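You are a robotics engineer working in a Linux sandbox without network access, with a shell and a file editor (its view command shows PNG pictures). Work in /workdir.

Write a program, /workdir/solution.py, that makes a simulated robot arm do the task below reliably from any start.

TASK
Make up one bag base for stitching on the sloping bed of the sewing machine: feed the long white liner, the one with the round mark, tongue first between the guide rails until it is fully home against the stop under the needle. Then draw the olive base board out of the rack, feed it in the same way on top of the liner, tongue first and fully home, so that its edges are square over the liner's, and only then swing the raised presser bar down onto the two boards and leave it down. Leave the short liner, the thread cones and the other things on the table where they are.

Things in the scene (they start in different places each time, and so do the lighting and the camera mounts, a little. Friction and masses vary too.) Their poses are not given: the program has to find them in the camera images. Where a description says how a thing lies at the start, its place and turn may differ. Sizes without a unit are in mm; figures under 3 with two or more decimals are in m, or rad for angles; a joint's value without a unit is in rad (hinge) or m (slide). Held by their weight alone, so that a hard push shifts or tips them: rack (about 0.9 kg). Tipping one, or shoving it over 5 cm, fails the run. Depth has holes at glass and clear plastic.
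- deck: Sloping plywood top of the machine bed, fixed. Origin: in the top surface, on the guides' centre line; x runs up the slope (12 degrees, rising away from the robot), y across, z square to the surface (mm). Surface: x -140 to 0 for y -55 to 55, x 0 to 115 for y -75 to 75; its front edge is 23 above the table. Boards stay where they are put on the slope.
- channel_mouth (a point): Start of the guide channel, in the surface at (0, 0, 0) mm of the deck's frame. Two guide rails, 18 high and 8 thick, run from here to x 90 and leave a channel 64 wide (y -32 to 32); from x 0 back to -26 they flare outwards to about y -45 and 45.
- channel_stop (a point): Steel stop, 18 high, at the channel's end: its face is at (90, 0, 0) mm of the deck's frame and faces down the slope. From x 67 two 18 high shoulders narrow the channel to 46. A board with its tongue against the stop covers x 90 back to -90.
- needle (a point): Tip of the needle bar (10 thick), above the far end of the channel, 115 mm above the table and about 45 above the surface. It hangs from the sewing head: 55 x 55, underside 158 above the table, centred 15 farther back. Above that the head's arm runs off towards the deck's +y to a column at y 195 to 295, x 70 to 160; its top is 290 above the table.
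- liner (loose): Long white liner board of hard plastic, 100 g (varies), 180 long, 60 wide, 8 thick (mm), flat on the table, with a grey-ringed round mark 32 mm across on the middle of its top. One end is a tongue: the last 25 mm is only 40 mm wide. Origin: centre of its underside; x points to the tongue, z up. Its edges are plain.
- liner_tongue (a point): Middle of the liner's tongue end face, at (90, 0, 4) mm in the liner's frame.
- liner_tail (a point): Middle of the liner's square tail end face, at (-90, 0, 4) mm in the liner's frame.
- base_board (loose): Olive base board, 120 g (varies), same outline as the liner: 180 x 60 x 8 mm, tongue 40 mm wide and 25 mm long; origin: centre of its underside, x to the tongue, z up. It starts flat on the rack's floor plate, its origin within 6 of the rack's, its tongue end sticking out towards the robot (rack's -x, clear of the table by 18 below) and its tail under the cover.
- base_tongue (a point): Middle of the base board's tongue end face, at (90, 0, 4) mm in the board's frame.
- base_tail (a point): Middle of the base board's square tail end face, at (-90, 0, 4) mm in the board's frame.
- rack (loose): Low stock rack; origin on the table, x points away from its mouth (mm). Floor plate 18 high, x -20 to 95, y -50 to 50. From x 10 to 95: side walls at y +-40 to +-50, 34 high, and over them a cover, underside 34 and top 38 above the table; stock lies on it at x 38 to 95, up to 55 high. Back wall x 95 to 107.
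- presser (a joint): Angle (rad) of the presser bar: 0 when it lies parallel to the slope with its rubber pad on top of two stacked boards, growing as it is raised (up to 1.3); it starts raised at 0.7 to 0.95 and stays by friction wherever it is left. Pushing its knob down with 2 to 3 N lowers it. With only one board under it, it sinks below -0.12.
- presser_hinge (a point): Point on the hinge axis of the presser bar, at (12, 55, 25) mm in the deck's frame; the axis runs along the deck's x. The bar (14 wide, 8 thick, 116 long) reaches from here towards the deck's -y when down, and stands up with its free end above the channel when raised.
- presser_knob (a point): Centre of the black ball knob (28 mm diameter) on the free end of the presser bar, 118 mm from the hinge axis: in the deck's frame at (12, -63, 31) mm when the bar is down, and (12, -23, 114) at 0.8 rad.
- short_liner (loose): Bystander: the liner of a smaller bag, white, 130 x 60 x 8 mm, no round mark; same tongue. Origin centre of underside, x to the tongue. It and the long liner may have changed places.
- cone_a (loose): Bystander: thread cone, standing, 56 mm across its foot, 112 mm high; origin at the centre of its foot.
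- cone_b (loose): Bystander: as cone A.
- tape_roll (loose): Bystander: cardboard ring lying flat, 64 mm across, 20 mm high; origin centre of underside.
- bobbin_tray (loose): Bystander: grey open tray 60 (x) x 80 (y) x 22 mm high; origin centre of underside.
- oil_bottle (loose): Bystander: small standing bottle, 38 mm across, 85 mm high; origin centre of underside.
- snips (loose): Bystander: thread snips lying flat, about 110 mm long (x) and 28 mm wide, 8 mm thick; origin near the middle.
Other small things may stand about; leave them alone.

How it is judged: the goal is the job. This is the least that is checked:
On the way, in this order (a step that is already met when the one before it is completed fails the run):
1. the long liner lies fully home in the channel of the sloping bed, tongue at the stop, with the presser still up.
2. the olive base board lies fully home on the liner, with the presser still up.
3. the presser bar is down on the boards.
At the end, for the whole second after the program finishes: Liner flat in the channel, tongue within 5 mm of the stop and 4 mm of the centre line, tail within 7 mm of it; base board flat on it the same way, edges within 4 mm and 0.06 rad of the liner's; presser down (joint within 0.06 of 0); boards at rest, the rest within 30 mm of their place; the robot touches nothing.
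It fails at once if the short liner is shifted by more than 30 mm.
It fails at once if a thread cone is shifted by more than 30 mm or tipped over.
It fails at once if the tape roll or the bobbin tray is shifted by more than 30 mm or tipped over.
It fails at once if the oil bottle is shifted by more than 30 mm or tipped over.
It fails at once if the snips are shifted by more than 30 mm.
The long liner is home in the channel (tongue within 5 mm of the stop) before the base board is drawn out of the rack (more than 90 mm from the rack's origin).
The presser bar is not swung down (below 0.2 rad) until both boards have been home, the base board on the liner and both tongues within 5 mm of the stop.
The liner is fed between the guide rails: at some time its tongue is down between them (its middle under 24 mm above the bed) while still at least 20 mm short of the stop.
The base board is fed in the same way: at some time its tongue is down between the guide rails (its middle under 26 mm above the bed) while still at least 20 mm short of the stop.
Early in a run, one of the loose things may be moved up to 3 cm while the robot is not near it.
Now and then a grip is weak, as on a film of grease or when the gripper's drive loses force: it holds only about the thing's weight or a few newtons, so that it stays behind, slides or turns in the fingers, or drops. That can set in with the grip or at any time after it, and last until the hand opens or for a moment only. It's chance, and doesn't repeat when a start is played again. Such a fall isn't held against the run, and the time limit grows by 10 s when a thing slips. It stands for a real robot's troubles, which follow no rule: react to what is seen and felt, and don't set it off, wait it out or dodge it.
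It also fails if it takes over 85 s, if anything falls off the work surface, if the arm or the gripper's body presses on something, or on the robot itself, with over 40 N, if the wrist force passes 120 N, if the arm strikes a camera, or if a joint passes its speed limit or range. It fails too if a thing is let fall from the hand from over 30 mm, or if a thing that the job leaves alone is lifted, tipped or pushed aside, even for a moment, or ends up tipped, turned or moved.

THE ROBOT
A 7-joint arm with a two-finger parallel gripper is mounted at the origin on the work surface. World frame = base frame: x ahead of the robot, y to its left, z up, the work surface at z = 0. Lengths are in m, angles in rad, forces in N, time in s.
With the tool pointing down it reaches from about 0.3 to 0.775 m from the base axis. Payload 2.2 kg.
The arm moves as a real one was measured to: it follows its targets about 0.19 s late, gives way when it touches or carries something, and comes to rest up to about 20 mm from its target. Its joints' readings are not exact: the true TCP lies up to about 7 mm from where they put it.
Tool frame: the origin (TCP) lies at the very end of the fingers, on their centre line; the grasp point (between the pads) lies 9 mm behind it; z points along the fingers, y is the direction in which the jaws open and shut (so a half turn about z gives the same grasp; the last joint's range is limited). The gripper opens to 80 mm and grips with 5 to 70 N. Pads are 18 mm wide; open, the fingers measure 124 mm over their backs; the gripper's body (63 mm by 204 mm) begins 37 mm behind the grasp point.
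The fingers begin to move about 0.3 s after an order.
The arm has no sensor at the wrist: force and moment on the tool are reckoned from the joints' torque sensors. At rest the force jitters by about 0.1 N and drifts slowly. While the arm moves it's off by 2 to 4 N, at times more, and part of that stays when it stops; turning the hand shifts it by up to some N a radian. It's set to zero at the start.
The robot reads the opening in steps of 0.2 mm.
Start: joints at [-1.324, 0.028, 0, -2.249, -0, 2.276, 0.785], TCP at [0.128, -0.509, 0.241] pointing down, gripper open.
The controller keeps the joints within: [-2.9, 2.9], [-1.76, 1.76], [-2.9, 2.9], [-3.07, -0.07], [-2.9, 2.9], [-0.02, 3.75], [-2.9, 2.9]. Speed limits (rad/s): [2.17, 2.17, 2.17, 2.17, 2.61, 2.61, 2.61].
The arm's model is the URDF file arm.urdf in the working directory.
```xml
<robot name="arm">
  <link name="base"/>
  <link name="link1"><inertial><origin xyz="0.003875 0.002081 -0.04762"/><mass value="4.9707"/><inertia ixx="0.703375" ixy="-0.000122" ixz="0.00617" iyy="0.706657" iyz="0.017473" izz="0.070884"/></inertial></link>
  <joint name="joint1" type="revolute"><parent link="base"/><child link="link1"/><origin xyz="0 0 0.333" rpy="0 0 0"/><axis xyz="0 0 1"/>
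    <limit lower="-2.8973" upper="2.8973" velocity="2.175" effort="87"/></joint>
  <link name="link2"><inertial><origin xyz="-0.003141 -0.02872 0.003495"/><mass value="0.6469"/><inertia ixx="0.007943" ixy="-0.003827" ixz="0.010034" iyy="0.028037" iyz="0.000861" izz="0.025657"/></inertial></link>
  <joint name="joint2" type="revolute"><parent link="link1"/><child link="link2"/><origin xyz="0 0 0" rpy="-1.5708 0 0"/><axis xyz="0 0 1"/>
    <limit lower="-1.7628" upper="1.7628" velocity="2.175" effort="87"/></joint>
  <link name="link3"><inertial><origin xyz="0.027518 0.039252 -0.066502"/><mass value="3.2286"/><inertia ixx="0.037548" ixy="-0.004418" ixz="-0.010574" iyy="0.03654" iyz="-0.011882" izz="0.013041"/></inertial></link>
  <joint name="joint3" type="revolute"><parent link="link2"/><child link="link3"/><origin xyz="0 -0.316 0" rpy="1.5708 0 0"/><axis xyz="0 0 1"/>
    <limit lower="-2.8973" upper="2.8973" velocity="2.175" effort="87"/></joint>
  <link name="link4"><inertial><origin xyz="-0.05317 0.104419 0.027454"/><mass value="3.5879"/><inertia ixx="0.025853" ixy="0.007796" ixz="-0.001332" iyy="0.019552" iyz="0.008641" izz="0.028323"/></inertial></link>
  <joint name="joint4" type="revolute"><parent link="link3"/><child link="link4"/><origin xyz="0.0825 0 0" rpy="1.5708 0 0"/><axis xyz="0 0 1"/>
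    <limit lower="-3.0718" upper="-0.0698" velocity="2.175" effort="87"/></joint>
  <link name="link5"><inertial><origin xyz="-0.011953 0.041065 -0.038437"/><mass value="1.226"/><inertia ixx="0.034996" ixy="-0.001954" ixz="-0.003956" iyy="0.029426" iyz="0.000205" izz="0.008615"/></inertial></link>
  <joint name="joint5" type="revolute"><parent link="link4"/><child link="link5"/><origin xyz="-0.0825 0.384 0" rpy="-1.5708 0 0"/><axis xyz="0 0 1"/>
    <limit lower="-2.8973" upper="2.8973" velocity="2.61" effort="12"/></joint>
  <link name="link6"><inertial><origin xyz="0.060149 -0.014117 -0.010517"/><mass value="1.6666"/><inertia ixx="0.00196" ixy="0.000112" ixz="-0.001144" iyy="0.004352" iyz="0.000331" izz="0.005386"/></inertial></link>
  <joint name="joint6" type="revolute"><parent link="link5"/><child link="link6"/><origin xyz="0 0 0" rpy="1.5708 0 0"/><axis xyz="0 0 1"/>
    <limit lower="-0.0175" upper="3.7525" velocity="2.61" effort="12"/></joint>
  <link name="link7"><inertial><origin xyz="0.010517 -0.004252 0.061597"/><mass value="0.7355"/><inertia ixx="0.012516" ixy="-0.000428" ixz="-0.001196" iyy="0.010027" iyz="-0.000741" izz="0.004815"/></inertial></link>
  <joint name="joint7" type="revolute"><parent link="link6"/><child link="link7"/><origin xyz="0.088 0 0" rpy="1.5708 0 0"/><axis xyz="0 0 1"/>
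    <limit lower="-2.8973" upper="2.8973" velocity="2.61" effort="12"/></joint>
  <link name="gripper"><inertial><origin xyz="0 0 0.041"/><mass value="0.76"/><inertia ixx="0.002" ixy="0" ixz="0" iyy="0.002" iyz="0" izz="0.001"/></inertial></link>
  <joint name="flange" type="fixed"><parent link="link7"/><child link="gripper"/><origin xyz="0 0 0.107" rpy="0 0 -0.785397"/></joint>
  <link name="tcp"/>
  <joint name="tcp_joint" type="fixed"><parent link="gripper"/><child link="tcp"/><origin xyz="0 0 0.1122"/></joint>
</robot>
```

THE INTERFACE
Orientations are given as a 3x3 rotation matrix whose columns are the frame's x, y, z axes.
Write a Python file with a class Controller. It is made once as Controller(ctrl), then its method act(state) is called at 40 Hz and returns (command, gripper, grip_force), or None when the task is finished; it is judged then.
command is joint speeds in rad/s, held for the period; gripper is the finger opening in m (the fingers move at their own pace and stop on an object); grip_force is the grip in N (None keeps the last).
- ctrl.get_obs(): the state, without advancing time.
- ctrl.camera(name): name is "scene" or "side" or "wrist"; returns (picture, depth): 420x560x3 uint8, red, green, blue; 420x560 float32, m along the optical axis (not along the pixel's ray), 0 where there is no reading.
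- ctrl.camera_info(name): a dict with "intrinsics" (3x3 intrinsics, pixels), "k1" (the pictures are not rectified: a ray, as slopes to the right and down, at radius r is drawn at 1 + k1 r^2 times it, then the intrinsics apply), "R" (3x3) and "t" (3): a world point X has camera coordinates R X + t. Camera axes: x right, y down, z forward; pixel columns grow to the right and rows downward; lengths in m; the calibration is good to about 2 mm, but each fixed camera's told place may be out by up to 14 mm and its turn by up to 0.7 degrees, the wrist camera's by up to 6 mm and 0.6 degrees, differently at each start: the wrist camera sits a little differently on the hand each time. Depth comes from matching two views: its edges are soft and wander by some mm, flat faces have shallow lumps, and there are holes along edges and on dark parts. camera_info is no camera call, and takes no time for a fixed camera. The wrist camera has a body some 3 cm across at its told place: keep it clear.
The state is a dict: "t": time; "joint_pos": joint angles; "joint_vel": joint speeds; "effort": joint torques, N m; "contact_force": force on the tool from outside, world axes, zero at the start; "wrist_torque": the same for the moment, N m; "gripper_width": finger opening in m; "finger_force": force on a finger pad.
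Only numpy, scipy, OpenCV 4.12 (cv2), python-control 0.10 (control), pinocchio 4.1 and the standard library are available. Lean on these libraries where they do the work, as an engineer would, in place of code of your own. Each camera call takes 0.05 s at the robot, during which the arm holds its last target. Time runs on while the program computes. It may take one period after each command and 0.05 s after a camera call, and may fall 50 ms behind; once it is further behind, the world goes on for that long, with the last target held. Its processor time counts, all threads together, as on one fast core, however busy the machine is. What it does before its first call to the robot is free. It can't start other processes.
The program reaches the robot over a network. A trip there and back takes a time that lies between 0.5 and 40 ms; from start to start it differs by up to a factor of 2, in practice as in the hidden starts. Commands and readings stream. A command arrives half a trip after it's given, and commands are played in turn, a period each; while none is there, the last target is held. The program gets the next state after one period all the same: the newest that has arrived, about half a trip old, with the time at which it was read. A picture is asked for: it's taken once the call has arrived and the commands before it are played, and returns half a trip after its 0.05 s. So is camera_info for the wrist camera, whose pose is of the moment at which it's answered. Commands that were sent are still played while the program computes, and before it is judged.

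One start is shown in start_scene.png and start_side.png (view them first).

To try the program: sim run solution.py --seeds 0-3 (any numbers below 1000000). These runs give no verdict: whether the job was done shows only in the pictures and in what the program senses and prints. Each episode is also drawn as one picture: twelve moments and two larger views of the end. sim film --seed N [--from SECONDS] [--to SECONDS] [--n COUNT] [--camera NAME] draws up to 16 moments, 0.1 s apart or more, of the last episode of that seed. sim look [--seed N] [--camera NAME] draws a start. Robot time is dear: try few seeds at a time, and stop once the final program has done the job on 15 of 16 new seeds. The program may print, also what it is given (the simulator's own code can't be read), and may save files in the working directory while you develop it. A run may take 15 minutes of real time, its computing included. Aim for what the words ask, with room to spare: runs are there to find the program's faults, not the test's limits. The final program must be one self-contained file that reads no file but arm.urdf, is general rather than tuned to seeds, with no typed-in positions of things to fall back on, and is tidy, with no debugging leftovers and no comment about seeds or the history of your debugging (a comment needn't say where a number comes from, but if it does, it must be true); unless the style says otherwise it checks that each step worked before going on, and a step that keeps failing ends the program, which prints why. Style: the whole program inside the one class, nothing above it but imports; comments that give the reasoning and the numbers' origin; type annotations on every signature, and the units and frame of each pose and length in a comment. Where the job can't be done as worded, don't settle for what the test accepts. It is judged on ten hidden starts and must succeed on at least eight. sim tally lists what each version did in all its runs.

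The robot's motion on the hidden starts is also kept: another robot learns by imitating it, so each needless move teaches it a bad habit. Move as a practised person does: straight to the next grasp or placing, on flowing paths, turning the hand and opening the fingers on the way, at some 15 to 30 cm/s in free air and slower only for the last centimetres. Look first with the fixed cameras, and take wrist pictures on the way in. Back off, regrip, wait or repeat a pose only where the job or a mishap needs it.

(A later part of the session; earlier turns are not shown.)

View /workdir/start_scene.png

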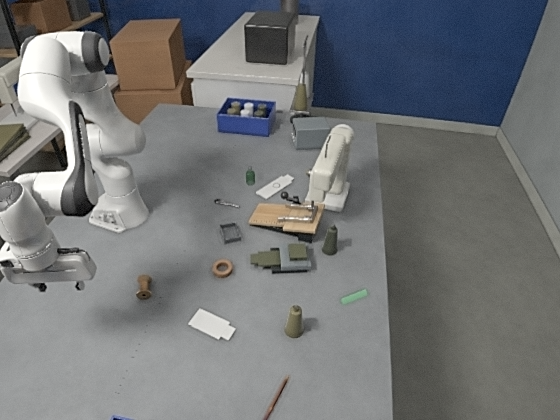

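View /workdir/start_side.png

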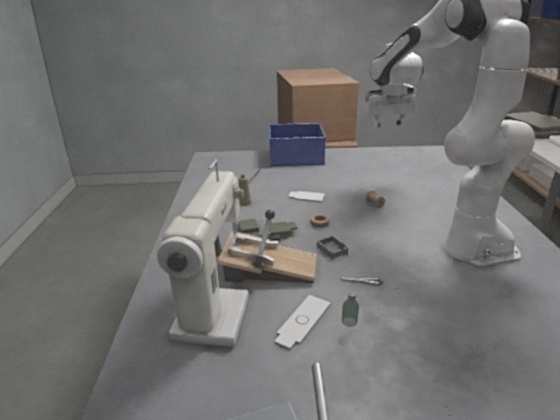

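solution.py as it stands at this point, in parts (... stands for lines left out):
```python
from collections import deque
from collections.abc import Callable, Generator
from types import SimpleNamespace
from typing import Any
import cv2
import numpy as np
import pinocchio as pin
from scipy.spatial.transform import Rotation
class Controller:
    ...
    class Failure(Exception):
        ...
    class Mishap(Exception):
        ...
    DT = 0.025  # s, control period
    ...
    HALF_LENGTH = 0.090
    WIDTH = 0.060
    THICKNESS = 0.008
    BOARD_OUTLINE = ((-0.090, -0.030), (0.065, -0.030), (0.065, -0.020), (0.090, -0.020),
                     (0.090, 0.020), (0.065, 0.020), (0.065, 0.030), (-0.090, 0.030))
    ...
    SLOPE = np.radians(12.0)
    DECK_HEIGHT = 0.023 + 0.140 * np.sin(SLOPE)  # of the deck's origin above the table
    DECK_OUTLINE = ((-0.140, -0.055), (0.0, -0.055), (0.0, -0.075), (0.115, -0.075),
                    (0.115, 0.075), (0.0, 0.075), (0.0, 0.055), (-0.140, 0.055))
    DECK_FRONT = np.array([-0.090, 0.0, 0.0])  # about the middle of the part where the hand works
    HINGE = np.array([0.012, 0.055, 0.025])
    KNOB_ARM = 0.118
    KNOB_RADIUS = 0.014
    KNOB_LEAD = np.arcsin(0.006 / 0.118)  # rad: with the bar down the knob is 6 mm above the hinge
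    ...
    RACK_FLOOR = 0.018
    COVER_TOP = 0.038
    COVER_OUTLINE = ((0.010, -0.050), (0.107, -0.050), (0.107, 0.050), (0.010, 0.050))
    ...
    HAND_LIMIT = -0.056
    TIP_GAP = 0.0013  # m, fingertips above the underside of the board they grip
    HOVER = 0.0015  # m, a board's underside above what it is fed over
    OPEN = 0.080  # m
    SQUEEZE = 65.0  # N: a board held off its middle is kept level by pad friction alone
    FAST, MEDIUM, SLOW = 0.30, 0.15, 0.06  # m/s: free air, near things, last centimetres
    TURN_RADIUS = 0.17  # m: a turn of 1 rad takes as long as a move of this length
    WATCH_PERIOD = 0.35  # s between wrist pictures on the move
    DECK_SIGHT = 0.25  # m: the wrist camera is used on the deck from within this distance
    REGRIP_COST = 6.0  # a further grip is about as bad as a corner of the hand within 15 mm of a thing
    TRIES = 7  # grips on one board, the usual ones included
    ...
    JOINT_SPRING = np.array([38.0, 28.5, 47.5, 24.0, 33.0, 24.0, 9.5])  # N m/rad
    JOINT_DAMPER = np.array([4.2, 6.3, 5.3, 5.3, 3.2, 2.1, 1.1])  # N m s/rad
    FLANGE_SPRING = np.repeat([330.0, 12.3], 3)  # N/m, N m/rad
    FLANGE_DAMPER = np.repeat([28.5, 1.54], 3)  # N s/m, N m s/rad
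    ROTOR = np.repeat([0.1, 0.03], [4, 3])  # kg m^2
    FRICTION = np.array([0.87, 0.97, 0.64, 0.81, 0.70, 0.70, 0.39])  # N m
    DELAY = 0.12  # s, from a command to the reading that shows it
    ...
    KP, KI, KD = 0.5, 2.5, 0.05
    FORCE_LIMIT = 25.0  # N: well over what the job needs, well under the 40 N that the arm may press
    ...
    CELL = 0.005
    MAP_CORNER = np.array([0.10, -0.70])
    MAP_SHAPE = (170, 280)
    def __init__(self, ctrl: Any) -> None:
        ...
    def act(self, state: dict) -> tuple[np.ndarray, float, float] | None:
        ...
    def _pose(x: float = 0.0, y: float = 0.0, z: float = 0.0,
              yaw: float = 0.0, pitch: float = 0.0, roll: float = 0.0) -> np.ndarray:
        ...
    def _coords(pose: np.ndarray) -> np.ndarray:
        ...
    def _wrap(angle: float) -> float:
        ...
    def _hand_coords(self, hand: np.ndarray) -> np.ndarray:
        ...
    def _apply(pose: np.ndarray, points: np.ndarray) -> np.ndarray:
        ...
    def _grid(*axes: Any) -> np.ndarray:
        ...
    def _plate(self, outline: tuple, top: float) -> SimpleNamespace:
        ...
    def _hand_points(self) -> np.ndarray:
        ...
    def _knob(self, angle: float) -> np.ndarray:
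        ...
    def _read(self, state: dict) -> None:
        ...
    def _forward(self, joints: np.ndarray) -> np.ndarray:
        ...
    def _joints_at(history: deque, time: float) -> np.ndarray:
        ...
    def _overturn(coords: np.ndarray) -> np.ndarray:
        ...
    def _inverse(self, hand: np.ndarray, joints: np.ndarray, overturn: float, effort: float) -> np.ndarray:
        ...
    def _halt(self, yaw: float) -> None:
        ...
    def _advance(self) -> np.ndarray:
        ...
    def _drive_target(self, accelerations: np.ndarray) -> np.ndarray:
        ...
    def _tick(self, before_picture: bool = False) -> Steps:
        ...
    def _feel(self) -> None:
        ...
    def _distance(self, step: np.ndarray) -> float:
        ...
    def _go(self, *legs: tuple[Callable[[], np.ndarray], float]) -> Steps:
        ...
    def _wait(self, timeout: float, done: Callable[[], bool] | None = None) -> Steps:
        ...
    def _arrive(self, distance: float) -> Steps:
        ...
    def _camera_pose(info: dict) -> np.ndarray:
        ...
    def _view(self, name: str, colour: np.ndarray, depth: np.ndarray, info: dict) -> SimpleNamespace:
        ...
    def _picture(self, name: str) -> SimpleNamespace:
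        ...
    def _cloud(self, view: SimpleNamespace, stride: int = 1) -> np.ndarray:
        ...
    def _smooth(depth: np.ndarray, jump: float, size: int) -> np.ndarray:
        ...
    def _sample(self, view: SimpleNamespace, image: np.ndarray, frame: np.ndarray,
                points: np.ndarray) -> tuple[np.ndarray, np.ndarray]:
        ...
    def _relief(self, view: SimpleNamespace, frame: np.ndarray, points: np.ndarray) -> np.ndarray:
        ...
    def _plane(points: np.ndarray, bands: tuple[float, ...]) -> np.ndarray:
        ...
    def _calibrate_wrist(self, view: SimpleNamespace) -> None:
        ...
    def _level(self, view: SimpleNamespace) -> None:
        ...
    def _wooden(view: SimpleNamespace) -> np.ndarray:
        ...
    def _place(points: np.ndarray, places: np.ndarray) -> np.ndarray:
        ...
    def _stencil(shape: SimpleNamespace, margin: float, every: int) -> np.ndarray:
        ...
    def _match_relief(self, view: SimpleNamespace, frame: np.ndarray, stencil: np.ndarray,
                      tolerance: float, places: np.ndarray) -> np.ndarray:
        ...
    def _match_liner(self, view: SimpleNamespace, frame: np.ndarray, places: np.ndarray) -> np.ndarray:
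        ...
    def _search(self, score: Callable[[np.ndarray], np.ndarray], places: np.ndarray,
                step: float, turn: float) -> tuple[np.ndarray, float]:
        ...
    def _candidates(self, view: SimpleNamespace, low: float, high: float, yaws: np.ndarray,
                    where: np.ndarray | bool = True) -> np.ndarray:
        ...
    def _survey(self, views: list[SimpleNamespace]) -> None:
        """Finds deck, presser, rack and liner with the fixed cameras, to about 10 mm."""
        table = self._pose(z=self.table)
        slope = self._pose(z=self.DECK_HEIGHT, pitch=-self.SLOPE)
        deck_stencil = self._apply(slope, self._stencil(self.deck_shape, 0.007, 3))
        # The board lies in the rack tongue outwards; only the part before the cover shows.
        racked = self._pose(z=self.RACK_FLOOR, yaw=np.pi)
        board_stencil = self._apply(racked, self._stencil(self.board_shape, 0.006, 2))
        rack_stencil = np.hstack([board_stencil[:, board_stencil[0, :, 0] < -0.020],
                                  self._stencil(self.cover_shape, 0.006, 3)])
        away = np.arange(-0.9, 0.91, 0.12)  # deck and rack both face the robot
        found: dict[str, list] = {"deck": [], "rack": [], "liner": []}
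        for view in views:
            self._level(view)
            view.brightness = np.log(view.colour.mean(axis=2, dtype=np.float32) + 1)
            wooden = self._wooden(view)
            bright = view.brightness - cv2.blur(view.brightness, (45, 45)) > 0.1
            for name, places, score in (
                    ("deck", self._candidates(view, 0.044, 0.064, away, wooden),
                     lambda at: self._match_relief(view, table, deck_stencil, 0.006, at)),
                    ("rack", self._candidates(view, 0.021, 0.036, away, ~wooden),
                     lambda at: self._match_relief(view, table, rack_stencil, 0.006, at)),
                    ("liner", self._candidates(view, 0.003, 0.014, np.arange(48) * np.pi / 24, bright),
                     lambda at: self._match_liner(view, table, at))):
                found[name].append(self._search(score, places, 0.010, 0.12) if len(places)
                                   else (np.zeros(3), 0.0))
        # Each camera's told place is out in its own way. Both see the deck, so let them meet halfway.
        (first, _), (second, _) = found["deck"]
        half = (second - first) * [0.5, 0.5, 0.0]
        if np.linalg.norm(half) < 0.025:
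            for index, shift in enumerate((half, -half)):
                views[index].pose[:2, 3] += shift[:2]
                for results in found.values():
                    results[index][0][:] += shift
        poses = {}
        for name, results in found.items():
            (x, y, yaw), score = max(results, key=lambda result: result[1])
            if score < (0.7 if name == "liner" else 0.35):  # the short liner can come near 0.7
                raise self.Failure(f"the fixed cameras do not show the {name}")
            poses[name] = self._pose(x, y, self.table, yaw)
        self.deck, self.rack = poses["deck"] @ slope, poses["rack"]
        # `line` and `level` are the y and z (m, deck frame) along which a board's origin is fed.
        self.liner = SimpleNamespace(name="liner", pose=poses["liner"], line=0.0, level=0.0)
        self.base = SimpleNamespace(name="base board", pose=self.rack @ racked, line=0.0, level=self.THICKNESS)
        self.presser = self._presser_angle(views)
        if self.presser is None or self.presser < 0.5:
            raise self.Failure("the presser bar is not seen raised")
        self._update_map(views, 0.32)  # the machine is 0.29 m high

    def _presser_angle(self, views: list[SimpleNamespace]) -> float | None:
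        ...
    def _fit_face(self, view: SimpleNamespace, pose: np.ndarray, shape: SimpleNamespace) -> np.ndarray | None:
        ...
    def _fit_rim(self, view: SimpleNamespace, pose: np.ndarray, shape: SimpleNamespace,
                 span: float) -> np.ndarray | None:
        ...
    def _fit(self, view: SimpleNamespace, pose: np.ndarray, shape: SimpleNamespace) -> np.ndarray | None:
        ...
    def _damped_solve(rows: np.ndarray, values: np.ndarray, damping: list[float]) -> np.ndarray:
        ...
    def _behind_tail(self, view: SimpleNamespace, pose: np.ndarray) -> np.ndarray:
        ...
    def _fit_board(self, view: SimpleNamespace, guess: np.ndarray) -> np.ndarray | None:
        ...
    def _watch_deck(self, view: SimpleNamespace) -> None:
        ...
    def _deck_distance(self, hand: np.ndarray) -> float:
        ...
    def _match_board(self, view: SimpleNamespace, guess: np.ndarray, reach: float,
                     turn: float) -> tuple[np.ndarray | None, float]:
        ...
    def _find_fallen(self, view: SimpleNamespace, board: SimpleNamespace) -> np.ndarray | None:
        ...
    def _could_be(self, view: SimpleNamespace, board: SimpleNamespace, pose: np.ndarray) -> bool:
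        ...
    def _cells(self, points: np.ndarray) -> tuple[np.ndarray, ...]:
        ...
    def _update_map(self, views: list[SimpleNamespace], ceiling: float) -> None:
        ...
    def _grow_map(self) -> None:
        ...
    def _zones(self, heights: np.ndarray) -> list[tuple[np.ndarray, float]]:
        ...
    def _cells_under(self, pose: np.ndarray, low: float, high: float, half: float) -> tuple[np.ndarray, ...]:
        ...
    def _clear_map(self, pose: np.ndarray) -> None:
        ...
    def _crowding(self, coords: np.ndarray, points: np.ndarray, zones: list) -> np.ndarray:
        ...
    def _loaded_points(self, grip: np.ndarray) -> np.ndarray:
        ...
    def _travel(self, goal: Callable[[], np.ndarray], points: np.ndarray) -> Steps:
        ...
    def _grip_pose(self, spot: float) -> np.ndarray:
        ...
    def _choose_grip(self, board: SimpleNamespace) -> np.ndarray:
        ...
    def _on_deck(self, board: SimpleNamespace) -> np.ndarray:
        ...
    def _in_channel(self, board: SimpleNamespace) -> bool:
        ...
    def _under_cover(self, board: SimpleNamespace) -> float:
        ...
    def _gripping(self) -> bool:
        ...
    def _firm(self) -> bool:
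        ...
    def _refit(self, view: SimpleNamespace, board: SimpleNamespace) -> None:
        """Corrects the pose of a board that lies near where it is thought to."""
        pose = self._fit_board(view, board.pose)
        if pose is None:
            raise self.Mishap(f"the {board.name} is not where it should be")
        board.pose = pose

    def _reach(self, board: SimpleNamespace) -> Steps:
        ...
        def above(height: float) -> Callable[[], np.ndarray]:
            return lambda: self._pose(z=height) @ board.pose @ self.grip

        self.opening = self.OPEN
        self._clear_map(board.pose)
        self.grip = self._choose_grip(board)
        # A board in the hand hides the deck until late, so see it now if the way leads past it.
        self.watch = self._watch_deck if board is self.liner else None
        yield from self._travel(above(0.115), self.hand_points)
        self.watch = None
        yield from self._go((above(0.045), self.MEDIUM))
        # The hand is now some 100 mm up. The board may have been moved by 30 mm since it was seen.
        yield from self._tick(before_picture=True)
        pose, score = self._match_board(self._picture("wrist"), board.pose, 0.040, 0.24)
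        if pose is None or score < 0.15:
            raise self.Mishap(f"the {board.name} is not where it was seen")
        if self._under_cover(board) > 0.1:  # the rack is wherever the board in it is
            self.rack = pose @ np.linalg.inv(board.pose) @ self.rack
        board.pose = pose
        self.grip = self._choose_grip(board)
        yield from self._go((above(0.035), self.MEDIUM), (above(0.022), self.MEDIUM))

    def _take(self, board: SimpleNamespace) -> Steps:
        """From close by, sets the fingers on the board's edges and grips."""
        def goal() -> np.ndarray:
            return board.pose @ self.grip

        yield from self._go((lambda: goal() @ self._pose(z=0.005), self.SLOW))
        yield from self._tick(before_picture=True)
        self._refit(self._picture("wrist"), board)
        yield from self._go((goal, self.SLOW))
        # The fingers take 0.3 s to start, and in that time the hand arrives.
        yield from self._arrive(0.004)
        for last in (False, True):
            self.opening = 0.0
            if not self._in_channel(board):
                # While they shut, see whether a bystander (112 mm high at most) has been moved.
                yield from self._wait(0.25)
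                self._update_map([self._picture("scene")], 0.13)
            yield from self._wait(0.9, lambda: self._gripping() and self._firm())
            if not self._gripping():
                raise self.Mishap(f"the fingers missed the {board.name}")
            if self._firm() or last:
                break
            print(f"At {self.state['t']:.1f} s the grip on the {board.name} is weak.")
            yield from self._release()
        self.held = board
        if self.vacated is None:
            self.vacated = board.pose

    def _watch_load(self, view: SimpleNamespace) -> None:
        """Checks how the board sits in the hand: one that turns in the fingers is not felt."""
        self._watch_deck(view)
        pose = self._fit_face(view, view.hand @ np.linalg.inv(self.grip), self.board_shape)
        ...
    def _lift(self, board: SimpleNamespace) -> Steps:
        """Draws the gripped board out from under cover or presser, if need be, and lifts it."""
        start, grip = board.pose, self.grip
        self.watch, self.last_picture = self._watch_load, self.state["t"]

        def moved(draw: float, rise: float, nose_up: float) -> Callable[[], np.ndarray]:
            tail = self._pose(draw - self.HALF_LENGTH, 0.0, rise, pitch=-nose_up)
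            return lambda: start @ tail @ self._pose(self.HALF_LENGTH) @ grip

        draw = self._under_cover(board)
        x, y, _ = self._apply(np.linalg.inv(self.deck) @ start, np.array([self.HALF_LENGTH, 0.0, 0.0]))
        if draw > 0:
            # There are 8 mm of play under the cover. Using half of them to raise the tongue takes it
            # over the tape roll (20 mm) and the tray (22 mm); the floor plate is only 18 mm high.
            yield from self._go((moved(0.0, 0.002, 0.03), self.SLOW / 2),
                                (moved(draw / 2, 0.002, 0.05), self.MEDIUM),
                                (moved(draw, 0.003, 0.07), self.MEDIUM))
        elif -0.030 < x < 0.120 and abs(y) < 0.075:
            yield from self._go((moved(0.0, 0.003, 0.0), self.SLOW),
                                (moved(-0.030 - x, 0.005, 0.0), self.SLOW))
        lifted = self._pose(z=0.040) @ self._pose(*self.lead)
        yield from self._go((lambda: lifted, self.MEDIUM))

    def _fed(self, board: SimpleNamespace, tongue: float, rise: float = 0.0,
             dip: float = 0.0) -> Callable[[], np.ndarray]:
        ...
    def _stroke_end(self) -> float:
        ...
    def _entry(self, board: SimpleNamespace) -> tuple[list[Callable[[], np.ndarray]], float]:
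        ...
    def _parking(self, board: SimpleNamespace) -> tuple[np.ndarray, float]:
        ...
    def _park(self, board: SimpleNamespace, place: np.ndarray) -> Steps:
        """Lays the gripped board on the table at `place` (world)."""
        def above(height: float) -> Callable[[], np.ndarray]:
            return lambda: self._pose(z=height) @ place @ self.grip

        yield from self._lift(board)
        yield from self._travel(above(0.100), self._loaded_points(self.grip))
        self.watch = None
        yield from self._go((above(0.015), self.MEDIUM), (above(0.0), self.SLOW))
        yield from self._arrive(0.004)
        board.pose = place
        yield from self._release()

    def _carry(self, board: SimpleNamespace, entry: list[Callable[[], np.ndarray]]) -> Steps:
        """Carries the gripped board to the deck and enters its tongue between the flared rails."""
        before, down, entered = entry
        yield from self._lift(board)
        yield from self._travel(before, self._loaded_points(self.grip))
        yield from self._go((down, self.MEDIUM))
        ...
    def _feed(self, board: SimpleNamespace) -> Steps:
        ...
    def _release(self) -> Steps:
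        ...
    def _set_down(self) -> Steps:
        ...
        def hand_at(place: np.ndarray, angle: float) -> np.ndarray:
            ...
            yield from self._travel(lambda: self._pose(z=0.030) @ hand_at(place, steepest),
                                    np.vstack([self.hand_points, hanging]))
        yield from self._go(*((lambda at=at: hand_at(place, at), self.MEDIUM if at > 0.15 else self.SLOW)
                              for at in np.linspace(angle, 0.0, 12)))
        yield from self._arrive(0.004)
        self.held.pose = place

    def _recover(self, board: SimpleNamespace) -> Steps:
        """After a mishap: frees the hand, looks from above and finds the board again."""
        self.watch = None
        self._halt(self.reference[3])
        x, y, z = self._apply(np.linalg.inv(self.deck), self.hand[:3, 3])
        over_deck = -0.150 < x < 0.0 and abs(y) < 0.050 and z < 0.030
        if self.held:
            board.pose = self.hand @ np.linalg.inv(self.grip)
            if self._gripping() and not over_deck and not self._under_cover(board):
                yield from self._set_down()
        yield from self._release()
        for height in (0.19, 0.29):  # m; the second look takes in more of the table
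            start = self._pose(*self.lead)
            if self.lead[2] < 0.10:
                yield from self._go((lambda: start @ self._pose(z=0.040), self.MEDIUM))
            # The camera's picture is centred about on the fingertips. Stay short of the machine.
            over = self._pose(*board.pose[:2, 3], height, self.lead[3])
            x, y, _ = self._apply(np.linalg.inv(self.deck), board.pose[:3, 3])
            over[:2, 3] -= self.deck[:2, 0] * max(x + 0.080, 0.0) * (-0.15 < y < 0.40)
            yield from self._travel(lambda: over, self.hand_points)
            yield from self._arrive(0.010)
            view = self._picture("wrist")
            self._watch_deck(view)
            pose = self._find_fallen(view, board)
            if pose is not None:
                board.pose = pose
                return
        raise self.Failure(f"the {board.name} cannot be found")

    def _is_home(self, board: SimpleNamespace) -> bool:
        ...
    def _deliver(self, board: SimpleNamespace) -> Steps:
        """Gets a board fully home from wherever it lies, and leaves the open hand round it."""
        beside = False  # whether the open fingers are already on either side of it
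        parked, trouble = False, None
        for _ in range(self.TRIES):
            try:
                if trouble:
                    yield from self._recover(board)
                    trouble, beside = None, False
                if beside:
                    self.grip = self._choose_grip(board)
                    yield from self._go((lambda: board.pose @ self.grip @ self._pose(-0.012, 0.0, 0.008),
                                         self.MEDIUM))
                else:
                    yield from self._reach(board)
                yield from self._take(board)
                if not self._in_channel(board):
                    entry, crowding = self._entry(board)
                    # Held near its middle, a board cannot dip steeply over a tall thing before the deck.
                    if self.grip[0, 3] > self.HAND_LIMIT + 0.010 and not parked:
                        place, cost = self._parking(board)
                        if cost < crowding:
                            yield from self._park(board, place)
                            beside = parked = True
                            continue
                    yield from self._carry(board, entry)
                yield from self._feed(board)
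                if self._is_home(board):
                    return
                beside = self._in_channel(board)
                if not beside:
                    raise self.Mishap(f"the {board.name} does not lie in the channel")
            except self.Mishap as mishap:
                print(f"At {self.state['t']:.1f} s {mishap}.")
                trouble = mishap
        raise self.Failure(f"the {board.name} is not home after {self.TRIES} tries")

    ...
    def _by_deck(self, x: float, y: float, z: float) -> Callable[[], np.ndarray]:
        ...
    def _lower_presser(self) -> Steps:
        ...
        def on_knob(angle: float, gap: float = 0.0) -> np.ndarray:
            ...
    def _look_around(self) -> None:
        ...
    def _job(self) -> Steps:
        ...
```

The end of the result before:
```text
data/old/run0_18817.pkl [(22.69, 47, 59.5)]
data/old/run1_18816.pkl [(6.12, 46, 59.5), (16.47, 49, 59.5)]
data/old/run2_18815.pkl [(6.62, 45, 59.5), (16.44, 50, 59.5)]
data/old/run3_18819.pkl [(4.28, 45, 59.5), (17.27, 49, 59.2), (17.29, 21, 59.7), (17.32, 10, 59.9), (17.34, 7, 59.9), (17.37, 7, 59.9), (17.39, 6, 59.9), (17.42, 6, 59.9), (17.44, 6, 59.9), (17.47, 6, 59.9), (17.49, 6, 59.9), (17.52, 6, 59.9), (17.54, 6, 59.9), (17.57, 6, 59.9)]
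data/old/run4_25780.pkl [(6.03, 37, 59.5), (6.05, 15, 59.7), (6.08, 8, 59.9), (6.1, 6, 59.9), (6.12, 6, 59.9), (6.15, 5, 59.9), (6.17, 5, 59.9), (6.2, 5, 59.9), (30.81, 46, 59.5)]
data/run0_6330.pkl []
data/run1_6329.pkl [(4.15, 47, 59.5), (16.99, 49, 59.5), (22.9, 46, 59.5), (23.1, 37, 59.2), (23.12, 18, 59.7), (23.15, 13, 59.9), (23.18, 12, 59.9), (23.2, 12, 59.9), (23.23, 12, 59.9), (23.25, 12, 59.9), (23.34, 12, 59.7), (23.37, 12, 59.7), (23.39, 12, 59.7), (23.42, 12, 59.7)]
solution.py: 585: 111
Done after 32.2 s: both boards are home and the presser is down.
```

```bash
cd /workdir && python3 - <<'E'
s=open('/workdir/solution.py').read()
def rep(a,b):
    global s
    assert s.count(a)==1,(s.count(a),a)
    s=s.replace(a,b)
rep('''        self.base = SimpleNamespace(name="base board", pose=self.rack @ racked, line=0.0, level=self.THICKNESS)
''','''        self.base = SimpleNamespace(name="base board", pose=self.rack @ racked, line=0.0,
                                    level=self.THICKNESS)
''')
rep('''    def _recover(self, board: SimpleNamespace) -> Steps:
        """After a mishap: frees the hand, looks from above and finds the board again."""
''','''    def _recover(self, board: SimpleNamespace) -> Generator[np.ndarray, None, bool]:
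        """After a mishap: frees the hand and finds the board again, from above if need be.

        Returns whether the open fingers are still on either side of it.
        """
''')
rep('''        yield from self._release()
        for height in''','''        yield from self._release()
        view = self._picture("wrist")
        pose = self._fit_board(view, board.pose)
        if pose is not None:
            x, y, z, yaw, _, _ = self._coords(np.linalg.inv(pose) @ view.hand)
            if -0.085 < x < 0.030 and abs(y) < 0.008 and z < 0.025 and abs(yaw) > np.pi - 0.1:
                board.pose = pose
                return True
        for height in''')
rep('''                board.pose = pose
                return
        raise''','''                board.pose = pose
                return False
        raise''')
rep('''                    yield from self._recover(board)
                    trouble, beside = None, False
                if beside:
                    self.grip = self._choose_grip(board)
                    yield from self._go((lambda: board.pose @ self.grip @ self._pose(-0.012, 0.0, 0.008),
                                         self.MEDIUM))
                else:
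''','''                    beside = yield from self._recover(board)
                    trouble = None
                if beside:
                    yield from self._slide_along(board)
                else:
''')
rep('''    def _take(self''','''    def _slide_along(self, board: SimpleNamespace) -> Steps:
        """Runs the open fingers along the board's edges to 12 mm short of the next grip."""
        self.grip = self._choose_grip(board)
        spot = self._apply(np.linalg.inv(board.pose), self.lead[:3])[0]
        near = self._pose(np.clip(spot - self.grip[0, 3], -0.012, 0.012), 0.0, 0.008)
        yield from self._go((lambda: board.pose @ near @ self.grip, self.MEDIUM))

    def _take(self''')
rep('''        if draw > 0:
''','''        if draw > 0:
            x, y, _, yaw, pitch, _ = self._coords(np.linalg.inv(self.rack) @ start)
            if abs(pitch) > 0.04:  # left half drawn, it leans over the edge of the floor plate
                start = self.rack @ self._pose(x, y, self.RACK_FLOOR, yaw)
''')
open('/workdir/solution.py','w').write(s)
E
cat > dev/slip_tail.py <<'E'

_Tr=Controller
class Controller(_Tr):
    # development only: lets go once while the liner is carried and once while the base board is half drawn
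    def act(s,state):
        r=super().act(state)
        if r is None: return r
        s.ev=getattr(s,'ev',{});t=state['t']
        if s.held is s.liner and 'a' not in s.ev and s.watch==s._watch_load and s.hand[2,3]>0.09: s.ev['a']=t;print('emulated slip',round(t,1))
        if s.held is s.base and 'b' not in s.ev and s.watch==s._watch_load and 0<s._apply(np.linalg.inv(s.base.pose),s.hand[:3,3])[0]-0.016: s.ev['b']=t;print('emulated slip',round(t,1))
        if 'a' in s.ev and t-s.ev['a']<1.5: return r[0],r[1],5.0
        if 'b' in s.ev and t-s.ev['b']<0.15: return r[0],0.064,r[2]
        return r
E
cat solution.py dev/trace_tail.py dev/slip_tail.py > dev/slip.py; rm -f data/old/*; mv data/run* data/old; sim run dev/slip.py --seeds 10
```

```text
seed 10: ran (35.25 s, 0.68 s of it while the program computed)
  peaks (forces smoothed over 0.04 s; joint_speed as a share of its limit): {'wrist_N': 21.33, 'joint_speed': 0.56}
  printed:
    presser 0.9427255006920254 [-0.3239 -0.6364  0.2565]
    3.8 grip [-57.5   0.2   1.7] want -0.058 w 0.059458
    emulated slip 5.9
    At 5.9 s the grip on the liner gave way.
    10.8 grip [-57.3   0.2   0.2] want -0.058 w 0.059458
    16.1 liner home [-0.5  1.9 -0.3  3.8  2.3  1.6] [1.6 1.9]
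    20.8 grip [22.5 -0.   1.8] want 0.022 w 0.059240999999999995
    emulated slip 20.8
    26.0 base board not home [-78.    0.7   7.7  -0.4   2.    1.9] [0.8 0.7]
    29.4 base board home [-0.1  1.5  6.8 -1.4 10.2  1.1] [1.6 1.5]
    presser 0.028795750060297512 [ 0.0111 -0.0686  0.0867]
    Done after 33.6 s: both boards are home and the presser is down.
    /workdir/data/run0_16031.pkl
seed 10 drawn, picture: /workdir/pics/film_26_10.png
1 run
```

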